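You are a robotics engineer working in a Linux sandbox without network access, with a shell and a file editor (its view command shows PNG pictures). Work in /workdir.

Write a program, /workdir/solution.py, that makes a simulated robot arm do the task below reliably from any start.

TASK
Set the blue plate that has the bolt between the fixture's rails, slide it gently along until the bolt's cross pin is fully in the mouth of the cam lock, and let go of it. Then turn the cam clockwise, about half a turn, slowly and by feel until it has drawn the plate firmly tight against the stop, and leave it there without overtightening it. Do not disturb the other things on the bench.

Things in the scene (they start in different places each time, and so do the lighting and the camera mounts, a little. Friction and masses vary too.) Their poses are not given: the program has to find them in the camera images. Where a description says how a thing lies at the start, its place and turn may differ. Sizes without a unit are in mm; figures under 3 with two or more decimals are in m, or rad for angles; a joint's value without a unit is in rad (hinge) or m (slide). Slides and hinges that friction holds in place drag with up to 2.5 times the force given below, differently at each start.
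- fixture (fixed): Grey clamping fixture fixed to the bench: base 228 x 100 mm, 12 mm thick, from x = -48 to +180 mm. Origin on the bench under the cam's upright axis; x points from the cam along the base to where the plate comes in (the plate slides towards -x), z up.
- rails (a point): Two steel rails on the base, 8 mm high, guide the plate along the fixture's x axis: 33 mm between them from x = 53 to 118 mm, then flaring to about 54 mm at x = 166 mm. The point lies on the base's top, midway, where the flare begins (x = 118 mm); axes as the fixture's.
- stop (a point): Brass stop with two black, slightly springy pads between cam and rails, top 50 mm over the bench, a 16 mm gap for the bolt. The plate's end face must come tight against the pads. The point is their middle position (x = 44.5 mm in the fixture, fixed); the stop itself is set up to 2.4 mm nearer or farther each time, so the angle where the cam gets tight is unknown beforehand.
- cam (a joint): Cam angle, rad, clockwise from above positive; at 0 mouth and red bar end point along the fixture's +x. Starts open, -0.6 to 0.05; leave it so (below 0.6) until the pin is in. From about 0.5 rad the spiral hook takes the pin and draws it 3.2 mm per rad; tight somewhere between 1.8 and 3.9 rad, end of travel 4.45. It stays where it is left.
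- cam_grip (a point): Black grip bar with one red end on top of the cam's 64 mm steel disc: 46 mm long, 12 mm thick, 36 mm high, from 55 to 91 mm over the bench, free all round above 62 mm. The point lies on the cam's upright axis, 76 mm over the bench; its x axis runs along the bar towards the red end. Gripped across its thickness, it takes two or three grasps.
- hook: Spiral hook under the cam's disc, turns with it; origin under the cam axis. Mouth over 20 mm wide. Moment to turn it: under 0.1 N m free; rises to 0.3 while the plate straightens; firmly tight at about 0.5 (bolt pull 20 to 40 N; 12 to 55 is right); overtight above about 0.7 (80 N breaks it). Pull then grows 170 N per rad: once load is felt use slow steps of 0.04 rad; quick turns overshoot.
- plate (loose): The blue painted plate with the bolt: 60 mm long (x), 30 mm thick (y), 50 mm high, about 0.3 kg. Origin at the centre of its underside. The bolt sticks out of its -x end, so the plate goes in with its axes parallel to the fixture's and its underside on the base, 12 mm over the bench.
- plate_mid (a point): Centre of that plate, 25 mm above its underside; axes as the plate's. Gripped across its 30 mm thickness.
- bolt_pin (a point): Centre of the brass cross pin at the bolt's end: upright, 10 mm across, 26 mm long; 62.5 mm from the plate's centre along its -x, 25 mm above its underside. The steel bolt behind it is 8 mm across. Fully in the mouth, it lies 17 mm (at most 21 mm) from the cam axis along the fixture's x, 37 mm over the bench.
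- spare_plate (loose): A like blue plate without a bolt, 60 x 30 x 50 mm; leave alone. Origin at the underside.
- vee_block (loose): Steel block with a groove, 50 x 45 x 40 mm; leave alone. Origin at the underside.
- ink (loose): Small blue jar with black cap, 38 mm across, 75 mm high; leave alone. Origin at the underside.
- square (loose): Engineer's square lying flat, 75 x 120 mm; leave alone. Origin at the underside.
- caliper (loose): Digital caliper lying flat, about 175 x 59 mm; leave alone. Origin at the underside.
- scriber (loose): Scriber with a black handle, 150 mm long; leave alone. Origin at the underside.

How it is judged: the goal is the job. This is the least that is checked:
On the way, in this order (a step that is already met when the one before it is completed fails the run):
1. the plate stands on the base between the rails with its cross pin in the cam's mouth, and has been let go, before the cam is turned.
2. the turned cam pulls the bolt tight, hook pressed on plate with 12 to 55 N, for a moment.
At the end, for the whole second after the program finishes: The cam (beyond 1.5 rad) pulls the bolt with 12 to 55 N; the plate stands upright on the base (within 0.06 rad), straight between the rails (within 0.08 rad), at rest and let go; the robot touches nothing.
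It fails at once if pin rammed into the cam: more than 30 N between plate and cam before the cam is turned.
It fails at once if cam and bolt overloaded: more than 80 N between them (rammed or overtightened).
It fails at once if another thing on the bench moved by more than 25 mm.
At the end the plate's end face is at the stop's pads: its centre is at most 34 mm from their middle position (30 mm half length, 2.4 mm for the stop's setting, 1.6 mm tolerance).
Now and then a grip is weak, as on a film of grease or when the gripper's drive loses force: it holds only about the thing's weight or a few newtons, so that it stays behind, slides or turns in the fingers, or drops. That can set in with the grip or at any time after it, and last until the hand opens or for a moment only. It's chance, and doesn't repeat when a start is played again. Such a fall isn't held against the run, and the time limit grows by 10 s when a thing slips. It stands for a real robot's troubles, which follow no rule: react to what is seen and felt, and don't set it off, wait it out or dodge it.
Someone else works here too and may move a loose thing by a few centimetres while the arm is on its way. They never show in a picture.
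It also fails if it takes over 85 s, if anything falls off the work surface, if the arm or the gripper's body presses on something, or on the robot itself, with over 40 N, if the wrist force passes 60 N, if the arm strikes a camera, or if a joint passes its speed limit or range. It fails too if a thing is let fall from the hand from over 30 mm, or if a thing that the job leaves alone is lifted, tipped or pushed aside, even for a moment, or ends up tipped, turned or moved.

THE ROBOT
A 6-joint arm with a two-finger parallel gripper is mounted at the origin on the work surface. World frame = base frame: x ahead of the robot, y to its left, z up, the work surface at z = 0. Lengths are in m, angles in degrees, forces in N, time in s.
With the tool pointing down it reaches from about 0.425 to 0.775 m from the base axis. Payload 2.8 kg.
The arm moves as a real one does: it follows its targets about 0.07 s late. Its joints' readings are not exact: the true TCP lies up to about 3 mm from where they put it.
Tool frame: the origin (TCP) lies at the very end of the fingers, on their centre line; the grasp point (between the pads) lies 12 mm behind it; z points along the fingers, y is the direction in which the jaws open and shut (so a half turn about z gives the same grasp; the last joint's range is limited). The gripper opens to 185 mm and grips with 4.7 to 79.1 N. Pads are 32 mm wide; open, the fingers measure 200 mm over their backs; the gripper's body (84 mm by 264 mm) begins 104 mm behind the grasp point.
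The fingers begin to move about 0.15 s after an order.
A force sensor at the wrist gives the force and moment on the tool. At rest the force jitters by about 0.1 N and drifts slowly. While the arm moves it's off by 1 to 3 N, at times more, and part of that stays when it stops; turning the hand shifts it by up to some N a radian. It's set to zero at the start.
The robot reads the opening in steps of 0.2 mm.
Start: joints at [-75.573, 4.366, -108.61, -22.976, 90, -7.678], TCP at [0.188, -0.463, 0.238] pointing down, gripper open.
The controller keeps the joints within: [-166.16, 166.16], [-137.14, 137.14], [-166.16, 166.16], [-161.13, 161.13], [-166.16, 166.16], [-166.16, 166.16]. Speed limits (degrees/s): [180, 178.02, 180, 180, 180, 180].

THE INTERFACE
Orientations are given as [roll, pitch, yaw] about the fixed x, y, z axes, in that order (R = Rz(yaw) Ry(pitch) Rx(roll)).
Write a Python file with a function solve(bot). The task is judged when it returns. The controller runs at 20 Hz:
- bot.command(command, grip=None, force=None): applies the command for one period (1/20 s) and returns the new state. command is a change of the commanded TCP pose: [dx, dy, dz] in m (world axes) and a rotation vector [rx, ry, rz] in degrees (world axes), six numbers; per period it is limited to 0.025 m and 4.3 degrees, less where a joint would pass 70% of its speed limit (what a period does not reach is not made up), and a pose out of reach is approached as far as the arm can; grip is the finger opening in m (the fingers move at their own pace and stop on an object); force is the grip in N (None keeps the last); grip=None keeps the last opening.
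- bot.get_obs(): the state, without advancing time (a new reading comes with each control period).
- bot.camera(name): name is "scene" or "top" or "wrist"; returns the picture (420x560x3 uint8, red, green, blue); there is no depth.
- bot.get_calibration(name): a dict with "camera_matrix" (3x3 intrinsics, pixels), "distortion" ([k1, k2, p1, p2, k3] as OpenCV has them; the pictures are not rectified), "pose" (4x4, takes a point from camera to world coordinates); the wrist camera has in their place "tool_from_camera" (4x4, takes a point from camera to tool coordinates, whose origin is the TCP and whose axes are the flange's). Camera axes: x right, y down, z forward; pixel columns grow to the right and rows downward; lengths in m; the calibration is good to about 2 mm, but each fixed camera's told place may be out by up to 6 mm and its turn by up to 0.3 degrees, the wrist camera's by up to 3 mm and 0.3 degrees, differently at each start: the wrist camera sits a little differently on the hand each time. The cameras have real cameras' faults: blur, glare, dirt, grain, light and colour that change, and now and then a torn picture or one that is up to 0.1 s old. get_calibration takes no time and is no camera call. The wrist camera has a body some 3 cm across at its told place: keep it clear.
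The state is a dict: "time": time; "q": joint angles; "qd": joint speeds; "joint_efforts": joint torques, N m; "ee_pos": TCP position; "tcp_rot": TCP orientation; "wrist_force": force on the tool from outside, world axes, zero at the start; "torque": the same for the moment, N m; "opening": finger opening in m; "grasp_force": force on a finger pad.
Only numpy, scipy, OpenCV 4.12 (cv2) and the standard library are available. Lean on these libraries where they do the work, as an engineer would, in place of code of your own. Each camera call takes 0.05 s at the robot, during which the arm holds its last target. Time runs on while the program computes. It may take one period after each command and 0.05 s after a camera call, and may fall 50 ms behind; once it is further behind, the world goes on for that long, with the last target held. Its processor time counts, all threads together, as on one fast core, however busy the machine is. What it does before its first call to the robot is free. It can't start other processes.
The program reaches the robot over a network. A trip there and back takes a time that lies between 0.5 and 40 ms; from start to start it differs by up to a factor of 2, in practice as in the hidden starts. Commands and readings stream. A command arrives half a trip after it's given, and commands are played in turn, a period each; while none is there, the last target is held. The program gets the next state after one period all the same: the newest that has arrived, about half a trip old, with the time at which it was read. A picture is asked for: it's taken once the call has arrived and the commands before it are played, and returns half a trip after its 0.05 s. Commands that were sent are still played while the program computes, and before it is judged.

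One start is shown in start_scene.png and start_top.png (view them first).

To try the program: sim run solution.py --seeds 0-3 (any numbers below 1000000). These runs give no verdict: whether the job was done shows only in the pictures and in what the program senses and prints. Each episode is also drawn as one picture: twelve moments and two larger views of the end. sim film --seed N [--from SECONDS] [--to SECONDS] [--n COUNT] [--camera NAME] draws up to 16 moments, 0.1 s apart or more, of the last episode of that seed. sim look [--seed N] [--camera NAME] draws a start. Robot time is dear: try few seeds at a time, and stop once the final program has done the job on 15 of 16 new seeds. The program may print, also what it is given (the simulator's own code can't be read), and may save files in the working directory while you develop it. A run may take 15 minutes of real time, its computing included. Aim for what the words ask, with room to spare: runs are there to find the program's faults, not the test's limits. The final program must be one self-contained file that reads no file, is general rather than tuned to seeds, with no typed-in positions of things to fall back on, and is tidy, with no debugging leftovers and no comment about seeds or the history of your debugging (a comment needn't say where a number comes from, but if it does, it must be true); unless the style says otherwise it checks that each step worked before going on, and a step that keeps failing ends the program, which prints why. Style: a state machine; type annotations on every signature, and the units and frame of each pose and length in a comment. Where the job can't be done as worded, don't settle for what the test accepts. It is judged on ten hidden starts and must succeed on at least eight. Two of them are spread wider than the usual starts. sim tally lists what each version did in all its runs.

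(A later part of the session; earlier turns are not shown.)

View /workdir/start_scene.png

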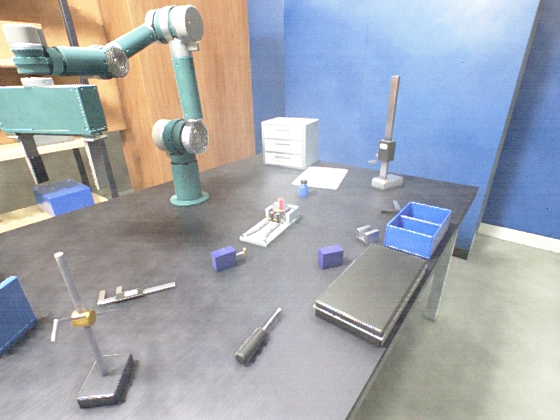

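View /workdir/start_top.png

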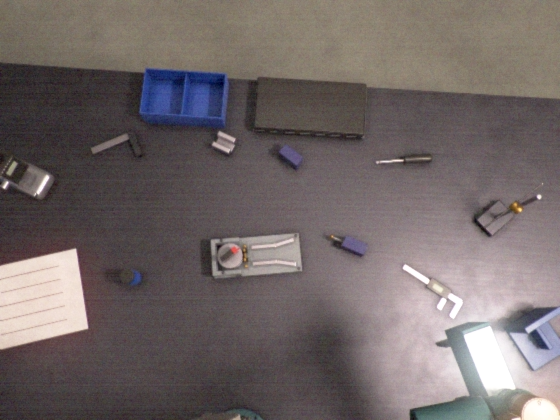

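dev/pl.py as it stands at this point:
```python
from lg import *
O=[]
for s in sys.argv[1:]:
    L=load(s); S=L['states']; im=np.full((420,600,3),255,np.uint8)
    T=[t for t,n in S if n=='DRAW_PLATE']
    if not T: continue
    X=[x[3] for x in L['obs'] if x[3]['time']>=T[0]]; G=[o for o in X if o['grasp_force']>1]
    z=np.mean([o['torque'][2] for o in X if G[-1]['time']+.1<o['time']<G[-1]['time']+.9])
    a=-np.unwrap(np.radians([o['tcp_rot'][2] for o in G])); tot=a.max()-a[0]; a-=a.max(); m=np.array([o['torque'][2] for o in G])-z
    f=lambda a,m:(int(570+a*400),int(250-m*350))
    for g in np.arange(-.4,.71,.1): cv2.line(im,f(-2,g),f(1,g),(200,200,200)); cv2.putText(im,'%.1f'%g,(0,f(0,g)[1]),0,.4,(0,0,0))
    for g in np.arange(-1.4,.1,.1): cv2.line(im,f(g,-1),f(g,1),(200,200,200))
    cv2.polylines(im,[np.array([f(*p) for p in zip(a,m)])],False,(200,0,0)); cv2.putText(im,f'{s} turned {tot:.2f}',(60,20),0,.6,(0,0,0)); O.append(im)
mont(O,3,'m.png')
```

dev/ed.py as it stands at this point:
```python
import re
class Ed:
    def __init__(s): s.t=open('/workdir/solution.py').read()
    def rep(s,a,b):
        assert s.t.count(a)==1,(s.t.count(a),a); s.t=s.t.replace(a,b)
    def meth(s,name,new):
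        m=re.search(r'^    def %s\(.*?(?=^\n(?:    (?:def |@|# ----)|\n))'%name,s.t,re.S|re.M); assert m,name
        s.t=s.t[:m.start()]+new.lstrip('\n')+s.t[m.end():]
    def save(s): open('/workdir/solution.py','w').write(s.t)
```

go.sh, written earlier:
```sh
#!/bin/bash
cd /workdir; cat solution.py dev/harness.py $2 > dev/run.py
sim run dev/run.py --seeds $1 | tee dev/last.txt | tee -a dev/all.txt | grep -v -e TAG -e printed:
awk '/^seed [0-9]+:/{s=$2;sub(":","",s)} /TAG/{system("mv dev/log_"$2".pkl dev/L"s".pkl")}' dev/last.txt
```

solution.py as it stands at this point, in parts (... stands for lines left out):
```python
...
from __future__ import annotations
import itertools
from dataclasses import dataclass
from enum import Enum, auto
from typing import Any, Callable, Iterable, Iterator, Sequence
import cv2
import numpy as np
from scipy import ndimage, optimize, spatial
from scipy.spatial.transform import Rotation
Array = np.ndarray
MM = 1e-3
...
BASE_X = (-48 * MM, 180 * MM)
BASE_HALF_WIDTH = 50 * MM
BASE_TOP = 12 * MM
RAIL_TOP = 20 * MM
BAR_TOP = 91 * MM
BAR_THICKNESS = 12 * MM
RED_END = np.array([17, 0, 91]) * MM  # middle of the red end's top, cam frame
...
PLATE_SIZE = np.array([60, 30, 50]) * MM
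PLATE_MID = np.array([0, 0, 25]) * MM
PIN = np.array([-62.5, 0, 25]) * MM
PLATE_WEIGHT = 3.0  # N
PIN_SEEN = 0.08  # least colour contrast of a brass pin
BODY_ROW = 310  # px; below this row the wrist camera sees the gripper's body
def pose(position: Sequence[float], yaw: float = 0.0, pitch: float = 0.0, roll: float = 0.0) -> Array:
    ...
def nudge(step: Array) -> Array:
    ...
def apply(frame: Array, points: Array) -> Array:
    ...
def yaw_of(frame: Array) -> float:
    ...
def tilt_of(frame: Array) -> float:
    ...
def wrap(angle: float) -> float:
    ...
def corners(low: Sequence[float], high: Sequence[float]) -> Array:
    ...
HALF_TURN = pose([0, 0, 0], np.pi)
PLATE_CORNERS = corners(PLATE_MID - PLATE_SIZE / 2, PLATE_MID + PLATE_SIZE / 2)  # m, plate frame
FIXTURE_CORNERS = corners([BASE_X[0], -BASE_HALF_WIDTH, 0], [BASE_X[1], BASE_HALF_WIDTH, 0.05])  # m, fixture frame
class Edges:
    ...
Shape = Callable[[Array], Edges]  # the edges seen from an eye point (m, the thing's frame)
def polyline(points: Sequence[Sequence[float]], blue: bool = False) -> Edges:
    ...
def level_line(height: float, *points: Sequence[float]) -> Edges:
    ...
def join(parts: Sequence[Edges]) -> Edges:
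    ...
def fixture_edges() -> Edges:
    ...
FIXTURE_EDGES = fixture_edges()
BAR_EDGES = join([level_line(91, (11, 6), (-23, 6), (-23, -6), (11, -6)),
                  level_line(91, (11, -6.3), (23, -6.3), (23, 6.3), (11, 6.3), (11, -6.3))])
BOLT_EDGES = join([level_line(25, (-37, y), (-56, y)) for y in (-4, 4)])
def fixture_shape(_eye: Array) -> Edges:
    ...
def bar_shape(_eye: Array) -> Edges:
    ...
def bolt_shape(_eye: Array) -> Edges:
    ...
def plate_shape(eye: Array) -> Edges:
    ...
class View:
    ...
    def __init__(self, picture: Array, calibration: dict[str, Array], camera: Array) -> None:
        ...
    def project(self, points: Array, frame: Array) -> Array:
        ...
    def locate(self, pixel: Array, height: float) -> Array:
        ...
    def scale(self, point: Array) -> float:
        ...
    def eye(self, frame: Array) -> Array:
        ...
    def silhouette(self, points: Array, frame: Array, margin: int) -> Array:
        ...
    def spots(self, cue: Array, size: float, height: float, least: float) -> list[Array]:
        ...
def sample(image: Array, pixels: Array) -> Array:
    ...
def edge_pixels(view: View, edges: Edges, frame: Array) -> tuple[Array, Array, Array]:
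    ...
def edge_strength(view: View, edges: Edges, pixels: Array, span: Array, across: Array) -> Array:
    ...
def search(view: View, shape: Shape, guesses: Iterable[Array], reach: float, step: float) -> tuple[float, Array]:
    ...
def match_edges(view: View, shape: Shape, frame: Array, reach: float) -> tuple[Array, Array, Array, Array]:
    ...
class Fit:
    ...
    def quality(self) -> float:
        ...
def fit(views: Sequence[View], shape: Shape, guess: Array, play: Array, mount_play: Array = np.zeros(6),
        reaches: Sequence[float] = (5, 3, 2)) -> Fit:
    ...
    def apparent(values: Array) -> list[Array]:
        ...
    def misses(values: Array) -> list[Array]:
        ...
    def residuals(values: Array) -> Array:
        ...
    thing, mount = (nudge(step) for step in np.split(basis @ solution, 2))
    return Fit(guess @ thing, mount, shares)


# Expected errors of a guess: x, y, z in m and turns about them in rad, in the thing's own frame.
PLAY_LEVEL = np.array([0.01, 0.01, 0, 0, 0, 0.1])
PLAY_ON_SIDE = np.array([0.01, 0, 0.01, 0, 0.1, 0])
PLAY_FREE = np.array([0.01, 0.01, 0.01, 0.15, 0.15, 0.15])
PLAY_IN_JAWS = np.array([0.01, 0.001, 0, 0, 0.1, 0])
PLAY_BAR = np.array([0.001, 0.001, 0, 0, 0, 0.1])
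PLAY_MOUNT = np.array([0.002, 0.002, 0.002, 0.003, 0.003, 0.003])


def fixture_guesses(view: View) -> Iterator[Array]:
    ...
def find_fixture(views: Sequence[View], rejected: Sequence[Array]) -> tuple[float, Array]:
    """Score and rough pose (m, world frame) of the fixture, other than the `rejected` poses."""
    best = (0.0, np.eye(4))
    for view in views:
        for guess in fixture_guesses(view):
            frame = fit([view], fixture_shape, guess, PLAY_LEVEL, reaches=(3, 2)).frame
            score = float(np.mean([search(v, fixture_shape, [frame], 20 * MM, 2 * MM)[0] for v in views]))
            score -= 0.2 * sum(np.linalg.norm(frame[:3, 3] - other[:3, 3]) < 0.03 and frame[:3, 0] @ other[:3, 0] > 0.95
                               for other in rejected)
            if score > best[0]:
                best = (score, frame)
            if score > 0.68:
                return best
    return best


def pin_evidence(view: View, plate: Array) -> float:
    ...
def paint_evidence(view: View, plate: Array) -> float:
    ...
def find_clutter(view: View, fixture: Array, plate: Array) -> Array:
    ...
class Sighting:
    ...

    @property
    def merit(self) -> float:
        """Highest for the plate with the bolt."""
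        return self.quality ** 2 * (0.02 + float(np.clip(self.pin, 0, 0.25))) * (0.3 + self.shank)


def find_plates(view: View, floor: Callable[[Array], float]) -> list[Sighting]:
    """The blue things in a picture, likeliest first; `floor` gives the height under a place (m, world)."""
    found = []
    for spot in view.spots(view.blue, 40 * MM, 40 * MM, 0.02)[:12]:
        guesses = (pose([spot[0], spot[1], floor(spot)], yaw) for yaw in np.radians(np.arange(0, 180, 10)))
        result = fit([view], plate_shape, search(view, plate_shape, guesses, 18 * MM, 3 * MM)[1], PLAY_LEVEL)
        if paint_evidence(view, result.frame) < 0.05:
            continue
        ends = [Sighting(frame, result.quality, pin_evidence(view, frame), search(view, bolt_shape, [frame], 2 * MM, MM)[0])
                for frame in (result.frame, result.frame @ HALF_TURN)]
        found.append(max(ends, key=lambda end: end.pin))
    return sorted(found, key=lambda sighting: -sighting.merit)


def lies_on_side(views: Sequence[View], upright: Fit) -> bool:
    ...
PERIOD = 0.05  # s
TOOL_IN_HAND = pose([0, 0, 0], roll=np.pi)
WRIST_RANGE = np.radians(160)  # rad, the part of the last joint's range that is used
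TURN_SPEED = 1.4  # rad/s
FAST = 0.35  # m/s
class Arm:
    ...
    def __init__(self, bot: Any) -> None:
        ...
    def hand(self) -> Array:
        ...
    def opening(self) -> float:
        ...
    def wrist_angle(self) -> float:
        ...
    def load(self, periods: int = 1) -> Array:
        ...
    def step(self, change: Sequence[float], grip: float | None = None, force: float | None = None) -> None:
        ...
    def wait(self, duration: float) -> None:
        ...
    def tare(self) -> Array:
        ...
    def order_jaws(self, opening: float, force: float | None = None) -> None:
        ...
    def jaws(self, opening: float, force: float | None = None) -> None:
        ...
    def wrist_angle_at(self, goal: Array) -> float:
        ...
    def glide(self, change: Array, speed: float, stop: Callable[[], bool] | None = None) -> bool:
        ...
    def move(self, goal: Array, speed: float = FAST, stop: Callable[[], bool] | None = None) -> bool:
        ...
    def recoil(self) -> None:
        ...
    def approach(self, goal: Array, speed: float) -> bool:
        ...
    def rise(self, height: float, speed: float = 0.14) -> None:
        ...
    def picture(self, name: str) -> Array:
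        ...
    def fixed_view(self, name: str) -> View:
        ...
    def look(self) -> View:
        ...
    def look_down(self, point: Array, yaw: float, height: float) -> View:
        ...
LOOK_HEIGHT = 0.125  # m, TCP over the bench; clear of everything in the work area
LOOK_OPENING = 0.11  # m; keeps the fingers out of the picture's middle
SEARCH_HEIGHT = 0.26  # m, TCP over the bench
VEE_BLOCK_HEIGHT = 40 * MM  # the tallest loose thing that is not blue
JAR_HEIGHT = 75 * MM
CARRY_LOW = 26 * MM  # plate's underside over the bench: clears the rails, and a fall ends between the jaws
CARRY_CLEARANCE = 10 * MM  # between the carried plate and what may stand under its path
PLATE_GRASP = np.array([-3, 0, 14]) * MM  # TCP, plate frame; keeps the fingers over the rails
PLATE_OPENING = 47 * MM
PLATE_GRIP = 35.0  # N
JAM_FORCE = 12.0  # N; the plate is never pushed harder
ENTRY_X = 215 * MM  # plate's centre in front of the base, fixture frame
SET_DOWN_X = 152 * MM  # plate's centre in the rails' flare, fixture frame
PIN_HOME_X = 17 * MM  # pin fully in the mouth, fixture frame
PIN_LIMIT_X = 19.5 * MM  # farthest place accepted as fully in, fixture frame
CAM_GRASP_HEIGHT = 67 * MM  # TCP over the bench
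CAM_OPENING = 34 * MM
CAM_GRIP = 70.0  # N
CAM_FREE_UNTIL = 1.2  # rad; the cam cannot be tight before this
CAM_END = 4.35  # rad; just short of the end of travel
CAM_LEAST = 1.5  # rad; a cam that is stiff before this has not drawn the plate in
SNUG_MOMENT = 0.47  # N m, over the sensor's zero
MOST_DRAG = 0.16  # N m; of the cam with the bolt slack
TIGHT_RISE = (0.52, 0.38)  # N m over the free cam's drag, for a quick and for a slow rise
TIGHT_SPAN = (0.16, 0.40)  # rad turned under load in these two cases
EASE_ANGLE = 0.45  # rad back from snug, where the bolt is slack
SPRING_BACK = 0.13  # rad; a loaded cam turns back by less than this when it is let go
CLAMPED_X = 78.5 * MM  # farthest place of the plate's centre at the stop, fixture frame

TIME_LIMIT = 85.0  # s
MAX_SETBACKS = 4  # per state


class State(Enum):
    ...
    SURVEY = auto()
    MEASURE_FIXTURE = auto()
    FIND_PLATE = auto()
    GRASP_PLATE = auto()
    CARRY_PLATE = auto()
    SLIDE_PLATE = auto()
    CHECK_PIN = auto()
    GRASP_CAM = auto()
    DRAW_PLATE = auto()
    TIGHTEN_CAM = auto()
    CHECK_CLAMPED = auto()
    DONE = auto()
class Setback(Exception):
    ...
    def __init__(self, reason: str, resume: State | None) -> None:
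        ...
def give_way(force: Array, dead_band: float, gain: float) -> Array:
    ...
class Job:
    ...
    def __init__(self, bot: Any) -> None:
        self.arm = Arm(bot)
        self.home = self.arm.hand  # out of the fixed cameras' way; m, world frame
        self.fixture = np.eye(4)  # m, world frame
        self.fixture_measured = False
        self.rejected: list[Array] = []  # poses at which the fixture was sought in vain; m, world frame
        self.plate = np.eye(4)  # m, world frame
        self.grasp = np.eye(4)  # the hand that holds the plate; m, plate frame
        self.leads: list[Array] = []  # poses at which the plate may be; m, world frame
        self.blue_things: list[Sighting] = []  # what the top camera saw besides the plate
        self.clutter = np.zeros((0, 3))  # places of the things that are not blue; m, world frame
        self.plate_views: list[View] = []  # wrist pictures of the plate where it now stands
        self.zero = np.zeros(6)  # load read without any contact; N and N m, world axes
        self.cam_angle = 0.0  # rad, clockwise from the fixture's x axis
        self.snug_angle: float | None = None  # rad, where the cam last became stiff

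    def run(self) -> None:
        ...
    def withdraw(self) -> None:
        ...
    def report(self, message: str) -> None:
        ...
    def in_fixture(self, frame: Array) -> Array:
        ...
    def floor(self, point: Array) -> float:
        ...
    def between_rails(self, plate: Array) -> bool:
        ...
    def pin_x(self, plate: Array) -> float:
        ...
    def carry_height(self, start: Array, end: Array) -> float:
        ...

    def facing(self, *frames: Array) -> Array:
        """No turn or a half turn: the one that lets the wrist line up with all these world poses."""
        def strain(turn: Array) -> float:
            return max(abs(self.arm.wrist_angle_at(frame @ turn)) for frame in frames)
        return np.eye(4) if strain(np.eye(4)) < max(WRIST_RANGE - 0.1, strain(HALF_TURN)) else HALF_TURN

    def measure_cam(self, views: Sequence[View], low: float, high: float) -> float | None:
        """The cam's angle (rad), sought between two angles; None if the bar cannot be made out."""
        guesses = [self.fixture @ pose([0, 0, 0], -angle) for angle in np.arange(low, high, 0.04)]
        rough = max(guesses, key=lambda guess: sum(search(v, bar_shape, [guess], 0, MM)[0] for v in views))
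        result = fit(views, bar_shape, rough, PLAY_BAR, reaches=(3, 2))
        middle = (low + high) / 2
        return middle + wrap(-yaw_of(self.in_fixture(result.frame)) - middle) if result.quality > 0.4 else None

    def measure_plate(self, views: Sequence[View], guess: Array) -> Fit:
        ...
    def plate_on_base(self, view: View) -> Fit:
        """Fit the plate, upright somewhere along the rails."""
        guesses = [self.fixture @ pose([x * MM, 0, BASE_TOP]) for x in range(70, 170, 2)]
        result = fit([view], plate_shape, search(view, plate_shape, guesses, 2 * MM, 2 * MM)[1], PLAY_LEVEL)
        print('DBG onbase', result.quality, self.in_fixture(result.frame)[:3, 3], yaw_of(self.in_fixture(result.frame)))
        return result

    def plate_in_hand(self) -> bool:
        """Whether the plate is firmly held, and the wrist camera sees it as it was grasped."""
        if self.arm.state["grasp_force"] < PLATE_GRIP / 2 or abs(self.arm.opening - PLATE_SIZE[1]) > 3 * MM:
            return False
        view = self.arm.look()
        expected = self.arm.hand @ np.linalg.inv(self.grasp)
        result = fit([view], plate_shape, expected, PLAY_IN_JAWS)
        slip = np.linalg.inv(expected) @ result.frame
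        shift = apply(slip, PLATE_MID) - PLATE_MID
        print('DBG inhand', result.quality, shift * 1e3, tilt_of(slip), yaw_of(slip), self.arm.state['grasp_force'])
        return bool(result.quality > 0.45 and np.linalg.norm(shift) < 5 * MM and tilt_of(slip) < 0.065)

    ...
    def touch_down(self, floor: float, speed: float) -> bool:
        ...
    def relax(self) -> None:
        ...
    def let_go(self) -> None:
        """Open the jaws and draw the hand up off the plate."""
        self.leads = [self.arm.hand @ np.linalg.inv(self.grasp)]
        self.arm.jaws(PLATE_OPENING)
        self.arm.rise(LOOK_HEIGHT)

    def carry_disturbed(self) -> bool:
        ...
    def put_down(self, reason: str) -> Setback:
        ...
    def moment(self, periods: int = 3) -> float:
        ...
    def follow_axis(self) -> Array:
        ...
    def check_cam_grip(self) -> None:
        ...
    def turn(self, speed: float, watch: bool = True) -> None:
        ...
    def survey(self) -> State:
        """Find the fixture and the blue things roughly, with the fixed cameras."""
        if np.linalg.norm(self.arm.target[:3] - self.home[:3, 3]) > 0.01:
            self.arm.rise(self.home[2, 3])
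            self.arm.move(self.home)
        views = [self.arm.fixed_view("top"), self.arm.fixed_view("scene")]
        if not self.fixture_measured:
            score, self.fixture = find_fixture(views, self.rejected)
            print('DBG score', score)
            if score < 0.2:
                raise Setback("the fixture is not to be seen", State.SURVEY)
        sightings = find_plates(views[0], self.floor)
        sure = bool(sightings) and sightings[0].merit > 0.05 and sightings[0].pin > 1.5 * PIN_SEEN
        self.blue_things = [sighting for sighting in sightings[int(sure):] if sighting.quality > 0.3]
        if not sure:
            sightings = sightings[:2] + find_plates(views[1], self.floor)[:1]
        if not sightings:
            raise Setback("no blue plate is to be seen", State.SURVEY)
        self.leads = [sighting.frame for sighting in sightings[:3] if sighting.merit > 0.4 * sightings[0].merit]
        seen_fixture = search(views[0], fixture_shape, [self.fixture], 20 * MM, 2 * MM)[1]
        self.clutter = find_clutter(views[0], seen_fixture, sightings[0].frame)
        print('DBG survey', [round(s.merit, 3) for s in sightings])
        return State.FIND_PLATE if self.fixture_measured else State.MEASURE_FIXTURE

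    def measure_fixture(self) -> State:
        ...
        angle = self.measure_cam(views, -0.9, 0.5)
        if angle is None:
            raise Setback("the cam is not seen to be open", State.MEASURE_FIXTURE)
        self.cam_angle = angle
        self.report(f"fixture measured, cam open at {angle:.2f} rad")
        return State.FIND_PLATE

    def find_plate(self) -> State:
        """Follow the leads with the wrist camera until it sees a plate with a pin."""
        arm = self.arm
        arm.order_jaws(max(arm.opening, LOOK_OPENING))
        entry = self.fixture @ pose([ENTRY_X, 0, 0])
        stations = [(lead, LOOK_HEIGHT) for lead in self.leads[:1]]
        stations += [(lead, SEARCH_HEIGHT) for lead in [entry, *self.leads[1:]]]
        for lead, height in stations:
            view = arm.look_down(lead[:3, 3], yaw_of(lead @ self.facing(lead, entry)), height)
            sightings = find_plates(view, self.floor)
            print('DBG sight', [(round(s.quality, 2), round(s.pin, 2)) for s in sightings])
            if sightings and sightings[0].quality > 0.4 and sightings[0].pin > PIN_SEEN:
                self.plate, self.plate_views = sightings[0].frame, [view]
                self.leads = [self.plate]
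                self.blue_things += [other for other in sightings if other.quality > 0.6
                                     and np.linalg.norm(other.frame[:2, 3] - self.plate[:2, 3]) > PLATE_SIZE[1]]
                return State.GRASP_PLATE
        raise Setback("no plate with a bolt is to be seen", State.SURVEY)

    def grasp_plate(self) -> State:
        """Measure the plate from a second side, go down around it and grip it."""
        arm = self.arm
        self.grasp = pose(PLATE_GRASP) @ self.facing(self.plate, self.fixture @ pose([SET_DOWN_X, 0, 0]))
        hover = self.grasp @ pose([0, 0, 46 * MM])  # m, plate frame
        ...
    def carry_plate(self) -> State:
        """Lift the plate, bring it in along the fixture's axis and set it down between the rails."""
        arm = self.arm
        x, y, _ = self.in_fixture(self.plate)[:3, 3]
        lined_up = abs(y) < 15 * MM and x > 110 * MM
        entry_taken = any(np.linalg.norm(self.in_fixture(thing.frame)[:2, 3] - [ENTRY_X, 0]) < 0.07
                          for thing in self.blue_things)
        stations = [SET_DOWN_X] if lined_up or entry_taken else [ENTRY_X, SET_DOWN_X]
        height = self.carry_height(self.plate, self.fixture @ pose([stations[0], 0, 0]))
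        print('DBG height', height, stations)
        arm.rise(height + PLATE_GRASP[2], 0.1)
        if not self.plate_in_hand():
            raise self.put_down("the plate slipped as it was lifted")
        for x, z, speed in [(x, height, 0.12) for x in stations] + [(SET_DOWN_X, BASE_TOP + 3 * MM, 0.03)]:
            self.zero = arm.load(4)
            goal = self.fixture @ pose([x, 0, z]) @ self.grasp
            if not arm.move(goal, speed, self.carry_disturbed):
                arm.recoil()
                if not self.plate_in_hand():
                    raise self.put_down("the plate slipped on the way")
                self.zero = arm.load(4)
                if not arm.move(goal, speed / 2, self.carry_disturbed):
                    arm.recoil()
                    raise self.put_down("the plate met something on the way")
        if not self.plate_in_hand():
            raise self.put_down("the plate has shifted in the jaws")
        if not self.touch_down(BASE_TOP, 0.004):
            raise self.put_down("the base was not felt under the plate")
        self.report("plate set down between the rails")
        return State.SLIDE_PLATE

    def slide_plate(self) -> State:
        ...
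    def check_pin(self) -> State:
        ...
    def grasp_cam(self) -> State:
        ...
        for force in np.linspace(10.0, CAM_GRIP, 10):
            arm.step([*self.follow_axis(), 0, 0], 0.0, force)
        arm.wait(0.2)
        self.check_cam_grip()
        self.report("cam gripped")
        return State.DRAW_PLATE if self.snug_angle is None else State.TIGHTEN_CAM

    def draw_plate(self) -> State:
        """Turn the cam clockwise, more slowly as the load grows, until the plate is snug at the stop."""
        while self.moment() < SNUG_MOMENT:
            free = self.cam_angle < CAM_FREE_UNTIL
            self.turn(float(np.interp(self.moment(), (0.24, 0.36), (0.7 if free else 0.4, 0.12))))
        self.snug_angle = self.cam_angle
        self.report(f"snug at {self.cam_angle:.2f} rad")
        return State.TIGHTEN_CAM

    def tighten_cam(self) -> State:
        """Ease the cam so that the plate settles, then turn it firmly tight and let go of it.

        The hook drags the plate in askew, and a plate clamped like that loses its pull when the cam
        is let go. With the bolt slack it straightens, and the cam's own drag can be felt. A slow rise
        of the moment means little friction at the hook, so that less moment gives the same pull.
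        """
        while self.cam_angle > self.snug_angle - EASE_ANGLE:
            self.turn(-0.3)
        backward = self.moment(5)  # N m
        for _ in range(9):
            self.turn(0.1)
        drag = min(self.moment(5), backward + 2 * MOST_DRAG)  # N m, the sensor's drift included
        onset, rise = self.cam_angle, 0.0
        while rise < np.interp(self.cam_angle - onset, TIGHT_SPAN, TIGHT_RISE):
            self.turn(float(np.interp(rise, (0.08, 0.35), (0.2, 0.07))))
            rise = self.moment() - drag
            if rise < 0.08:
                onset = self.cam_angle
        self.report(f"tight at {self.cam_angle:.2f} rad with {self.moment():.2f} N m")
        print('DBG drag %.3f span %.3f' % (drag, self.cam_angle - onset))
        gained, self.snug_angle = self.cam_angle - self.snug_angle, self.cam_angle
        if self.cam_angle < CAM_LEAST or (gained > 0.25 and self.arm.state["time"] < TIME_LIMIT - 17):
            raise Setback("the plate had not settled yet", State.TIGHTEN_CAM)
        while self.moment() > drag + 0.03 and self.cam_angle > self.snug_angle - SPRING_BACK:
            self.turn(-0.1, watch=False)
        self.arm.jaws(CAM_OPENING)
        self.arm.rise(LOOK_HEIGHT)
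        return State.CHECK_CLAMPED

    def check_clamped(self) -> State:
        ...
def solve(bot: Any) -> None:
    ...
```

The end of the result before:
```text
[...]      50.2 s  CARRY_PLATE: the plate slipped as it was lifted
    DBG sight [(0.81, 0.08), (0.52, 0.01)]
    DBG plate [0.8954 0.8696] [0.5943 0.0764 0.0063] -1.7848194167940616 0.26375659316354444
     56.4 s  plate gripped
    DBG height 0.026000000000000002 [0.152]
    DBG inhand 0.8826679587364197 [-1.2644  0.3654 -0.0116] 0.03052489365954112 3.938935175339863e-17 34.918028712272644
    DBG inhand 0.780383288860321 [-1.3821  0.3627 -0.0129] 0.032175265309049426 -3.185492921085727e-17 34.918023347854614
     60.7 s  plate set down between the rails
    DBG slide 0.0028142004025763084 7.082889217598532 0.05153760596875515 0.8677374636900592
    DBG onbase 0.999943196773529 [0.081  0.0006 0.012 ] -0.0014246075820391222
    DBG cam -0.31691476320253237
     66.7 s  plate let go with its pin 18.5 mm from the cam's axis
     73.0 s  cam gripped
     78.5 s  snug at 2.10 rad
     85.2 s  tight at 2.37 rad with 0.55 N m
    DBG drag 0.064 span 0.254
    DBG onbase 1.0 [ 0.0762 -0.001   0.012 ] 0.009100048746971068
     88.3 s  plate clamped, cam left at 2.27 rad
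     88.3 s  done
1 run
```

```bash
cd /workdir/dev; python3 pl.py 103 118 132 9 116 120
```

View /workdir/dev/m.png

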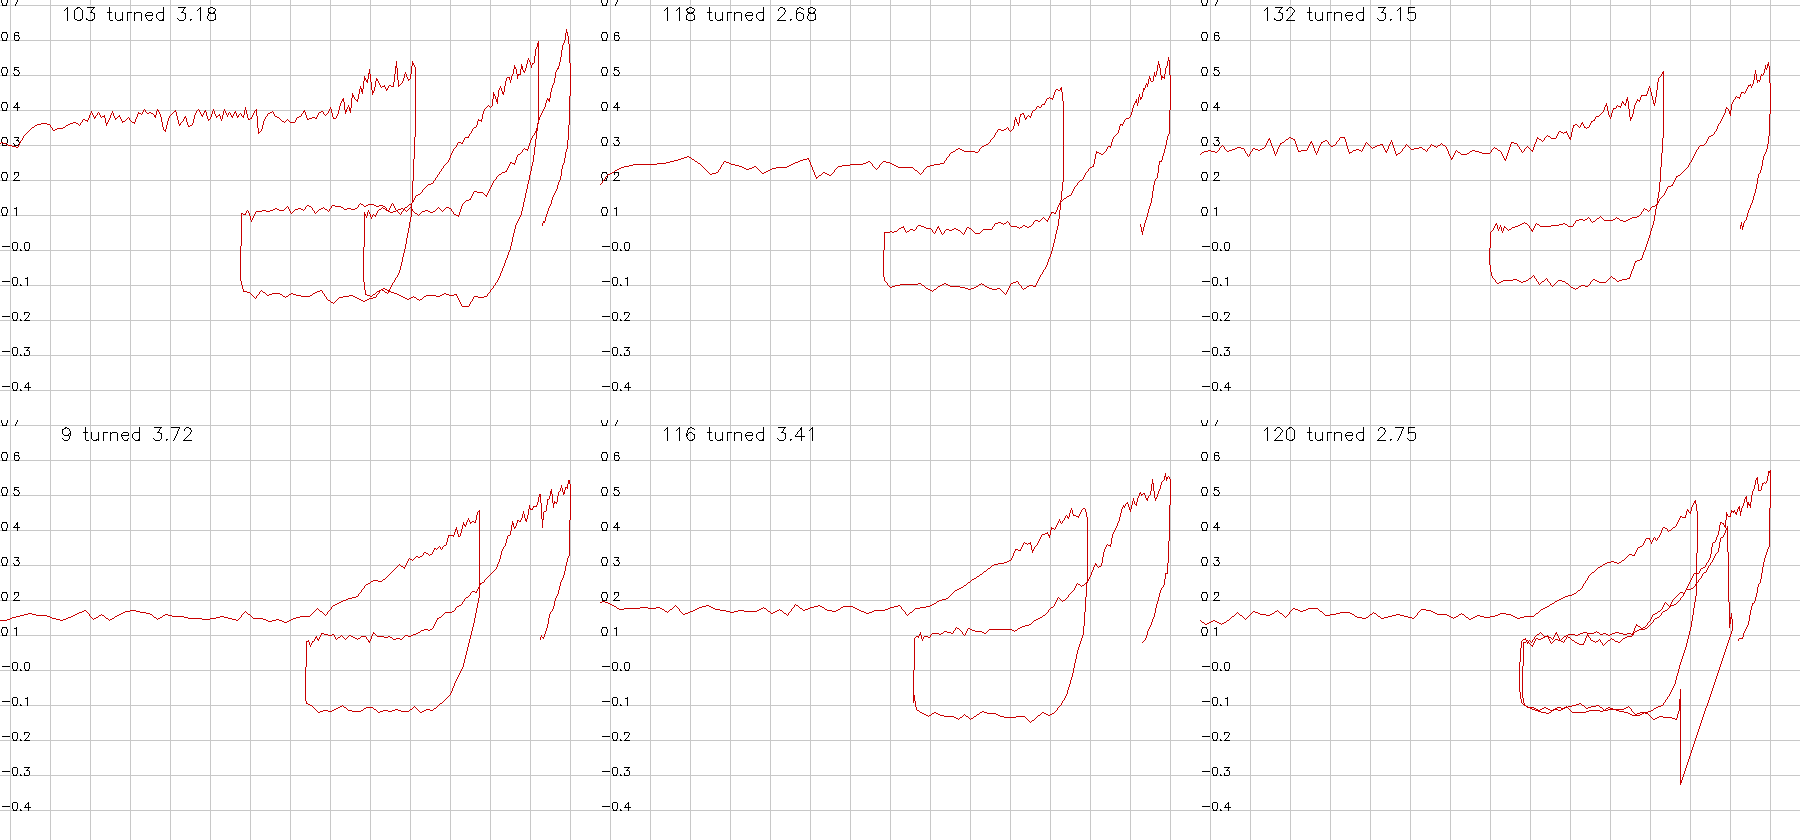

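```bash
cd /workdir/dev; python3 - <<'E'
from ed import *
e=Ed()
e.meth('draw_plate','''
    def draw_plate(self) -> State:
        """Turn the cam clockwise, more slowly as the load grows, until the plate is snug at the stop.

        The hook drags the plate in askew, and a plate wedged like that loses its pull when the cam
        is let go. Easing the cam lets it straighten, so that is repeated until it gains little.
        """
        last_stiff, slowest = -np.inf, 0.2  # rad, rad/s
        while True:
            while self.moment() < SNUG_MOMENT:
                fastest = 0.7 if self.cam_angle < CAM_FREE_UNTIL else 2 * slowest
                self.turn(float(np.interp(self.moment(), (0.22, 0.34), (fastest, slowest))))
            self.report(f"cam stiff at {self.cam_angle:.2f} rad")
            if self.cam_angle - last_stiff < SETTLED_GAIN:
                break
            last_stiff, slowest = self.cam_angle, 0.14
            while self.cam_angle > last_stiff - 2 * SPRING_BACK:
                self.turn(-0.35)
        if self.cam_angle < CAM_LEAST:
            raise Setback("the cam is stiff before it can have drawn the plate in", State.DRAW_PLATE)
        self.snug_angle = self.cam_angle
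        return State.TIGHTEN_CAM
''')
e.rep('''        """Ease the cam so that the plate settles, then turn it firmly tight and let go of it.

        The hook drags the plate in askew, and a plate clamped like that loses its pull when the cam
        is let go. With the bolt slack it straightens, and the cam's own drag can be felt. A slow rise
        of the moment means little friction at the hook, so that less moment gives the same pull.
''','''        """Feel the cam's own drag with the bolt slack, then turn it firmly tight and let go of it.

        A slow rise of the moment means little friction at the hook, so less moment gives the same pull.
''')
e.rep('''if self.cam_angle < CAM_LEAST or (gained > 0.25 and self.arm.state["time"] < TIME_LIMIT - 17):''','''if gained > SETTLED_GAIN and self.arm.state["time"] < TIME_LIMIT - 15:''')
e.rep("SPRING_BACK = 0.13","SETTLED_GAIN = 0.19  # rad; the plate has settled once a pass takes the cam less far on than this\nSPRING_BACK = 0.13")
e.rep("EASE_ANGLE = 0.45","EASE_ANGLE = 0.48")
e.meth('find_plate','''
    def find_plate(self) -> State:
        """Follow the leads with the wrist camera until it sees the plate with the bolt."""
        arm = self.arm
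        arm.order_jaws(max(arm.opening, LOOK_OPENING))
        entry = self.fixture @ pose([ENTRY_X, 0, 0])  # m, world frame
        stations = [(self.leads[0], LOOK_HEIGHT)] + [(lead, SEARCH_HEIGHT) for lead in [*self.leads, entry]]
        for lead, height in stations:
            view = arm.look_down(lead[:3, 3], yaw_of(lead @ self.facing(lead, entry)), height)
            sightings = [sighting for sighting in find_plates(view, self.floor) if sighting.quality > 0.4]
            print('DBG sight', [(round(s.quality, 2), round(s.pin, 2), round(s.shank, 2)) for s in sightings])
            plate = self.identify(sightings)
            if plate is not None:
                self.plate, self.plate_views, self.leads = plate, [view], [plate]
                self.blue_things += [other for other in sightings
                                     if other.quality > 0.6 and apart(other.frame, plate) > PLATE_SIZE[1]]
                return State.GRASP_PLATE
        raise Setback("no plate with a bolt is to be seen", State.SURVEY)
''')
e.rep('''    def measure_cam(''','''    def identify(self, sightings: Sequence[Sighting]) -> Array | None:
        """The bolted plate's pose (m, world frame): known by its pin, or by standing where it was let go."""
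        if sightings and sightings[0].pin > PIN_SEEN:
            return sightings[0].frame
        for sighting in sightings:
            if self.let_go_at is not None and apart(sighting.frame, self.let_go_at) < 25 * MM:
                return max((sighting.frame, sighting.frame @ HALF_TURN), key=lambda f: f[:3, 0] @ self.let_go_at[:3, 0])
        return None

    def measure_cam(''')
e.rep('''def wrap(''','''def apart(first: Array, second: Array) -> float:
    """Level distance (m) between two poses given in the same frame."""
    return float(np.linalg.norm(first[:2, 3] - second[:2, 3]))


def wrap(''')
e.rep('''            score -= 0.2 * sum(np.linalg.norm(frame[:3, 3] - other[:3, 3]) < 0.03 and frame[:3, 0] @ other[:3, 0] > 0.95
                               for other in rejected)''','''            score -= 0.2 * sum(apart(frame, other) < 0.03 and frame[:3, 0] @ other[:3, 0] > 0.95 for other in rejected)''')
e.rep("        self.leads = [self.arm.hand @ np.linalg.inv(self.grasp)]\n","        self.let_go_at = self.arm.hand @ np.linalg.inv(self.grasp)\n        self.leads = [self.let_go_at]\n")
e.rep("        self.leads: list[Array]","        self.let_go_at: Array | None = None  # the plate when it was last let go; m, world frame\n        self.leads: list[Array]")
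e.rep("def plate_in_hand(self) -> bool:","def plate_in_hand(self, picked_askew: bool = False) -> bool:")
e.rep('''sees it as it was grasped."""
''','''sees it as it was grasped.

        The tilt of a plate that was picked up askew is known only roughly, and is corrected here.
        """
''')
e.rep('''        return bool(result.quality > 0.45 and np.linalg.norm(shift) < 5 * MM and tilt_of(slip) < 0.065)''','''        if result.quality < 0.4 or np.linalg.norm(shift) > 5 * MM or tilt_of(slip) > (0.2 if picked_askew else 0.065):
            return False
        if picked_askew:
            self.grasp = np.linalg.inv(slip) @ self.grasp
        return True''')
e.rep('''        if not self.plate_in_hand():
            raise self.put_down("the plate slipped as''','''        if not self.plate_in_hand(picked_askew=tilt_of(self.plate) > 0.06):
            raise self.put_down("the plate slipped as''')
e.rep("0.15, 0.15, 0.15])","0.3, 0.3, 0.3])")
e.rep("PLAY_FREE = np.array([0.01, 0.01, 0.01,","PLAY_FREE = np.array([0.02, 0.02, 0.02,")
e.save()
E
cat > exp3.py <<'E'

def check_clamped(self):
    arm=self.arm
    g=arm.hand.copy(); arm.approach(pose([*arm.target[:2],CAM_GRASP_HEIGHT],arm.target[3]),0.05)
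    self.grasp_cam(); a=self.cam_angle
    while self.cam_angle>a-0.42: self.turn(-0.1)
    arm.jaws(CAM_OPENING); arm.wait(.6)
    return State.DONE
Job.check_clamped=check_clamped
E
./go.sh 1,5,103,132 dev/exp3.py | grep -e seed -e stiff -e tight -e drag -e _ ;  python3 pl.py 1 5 103 132
```

View /workdir/dev/m.png

```text
seed 1: ran (64.32 s, 1.69 s of it while the program computed)
  peaks (forces smoothed over 0.04 s; joint_speed as a share of its limit): {'wrist_N': 19.1, 'joint_speed': 0.47}
     44.0 s  cam stiff at 3.70 rad
     46.5 s  cam stiff at 3.79 rad
     52.1 s  tight at 3.79 rad with 0.47 N m
    DBG drag 0.043 span 0.320
seed 5: ran (59.01 s, 1.61 s of it while the program computed)
  peaks (forces smoothed over 0.04 s; joint_speed as a share of its limit): {'wrist_N': 20.48, 'joint_speed': 0.47}
     39.0 s  cam stiff at 1.96 rad
     41.4 s  cam stiff at 2.12 rad
     46.6 s  tight at 2.17 rad with 0.58 N m
    DBG drag 0.043 span 0.167
seed 103: ran (65.35 s, 1.13 s of it while the program computed)
  peaks (forces smoothed over 0.04 s; joint_speed as a share of its limit): {'wrist_N': 31.85, 'joint_speed': 0.47}; upsets: ['plate was moved 18 mm at 9.8 s']
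     42.6 s  cam stiff at 2.60 rad
     45.6 s  cam stiff at 2.87 rad
     47.8 s  cam stiff at 2.97 rad
     53.0 s  tight at 3.03 rad with 0.57 N m
    DBG drag 0.055 span 0.187
seed 132: ran (65.17 s, 1.62 s of it while the program computed)
  peaks (forces smoothed over 0.04 s; joint_speed as a share of its limit): {'wrist_N': 28.35, 'joint_speed': 0.48}
     42.3 s  cam stiff at 2.90 rad
     45.2 s  cam stiff at 3.13 rad
     47.4 s  cam stiff at 3.21 rad
     52.5 s  tight at 3.26 rad with 0.59 N m
    DBG drag 0.079 span 0.187
seed 1 drawn, picture: /workdir/pics/film_37_1.png
seed 5 drawn, picture: /workdir/pics/film_37_5.png
seed 103 drawn, picture: /workdir/pics/film_37_103.png
seed 132 drawn, picture: /workdir/pics/film_37_132.png
```

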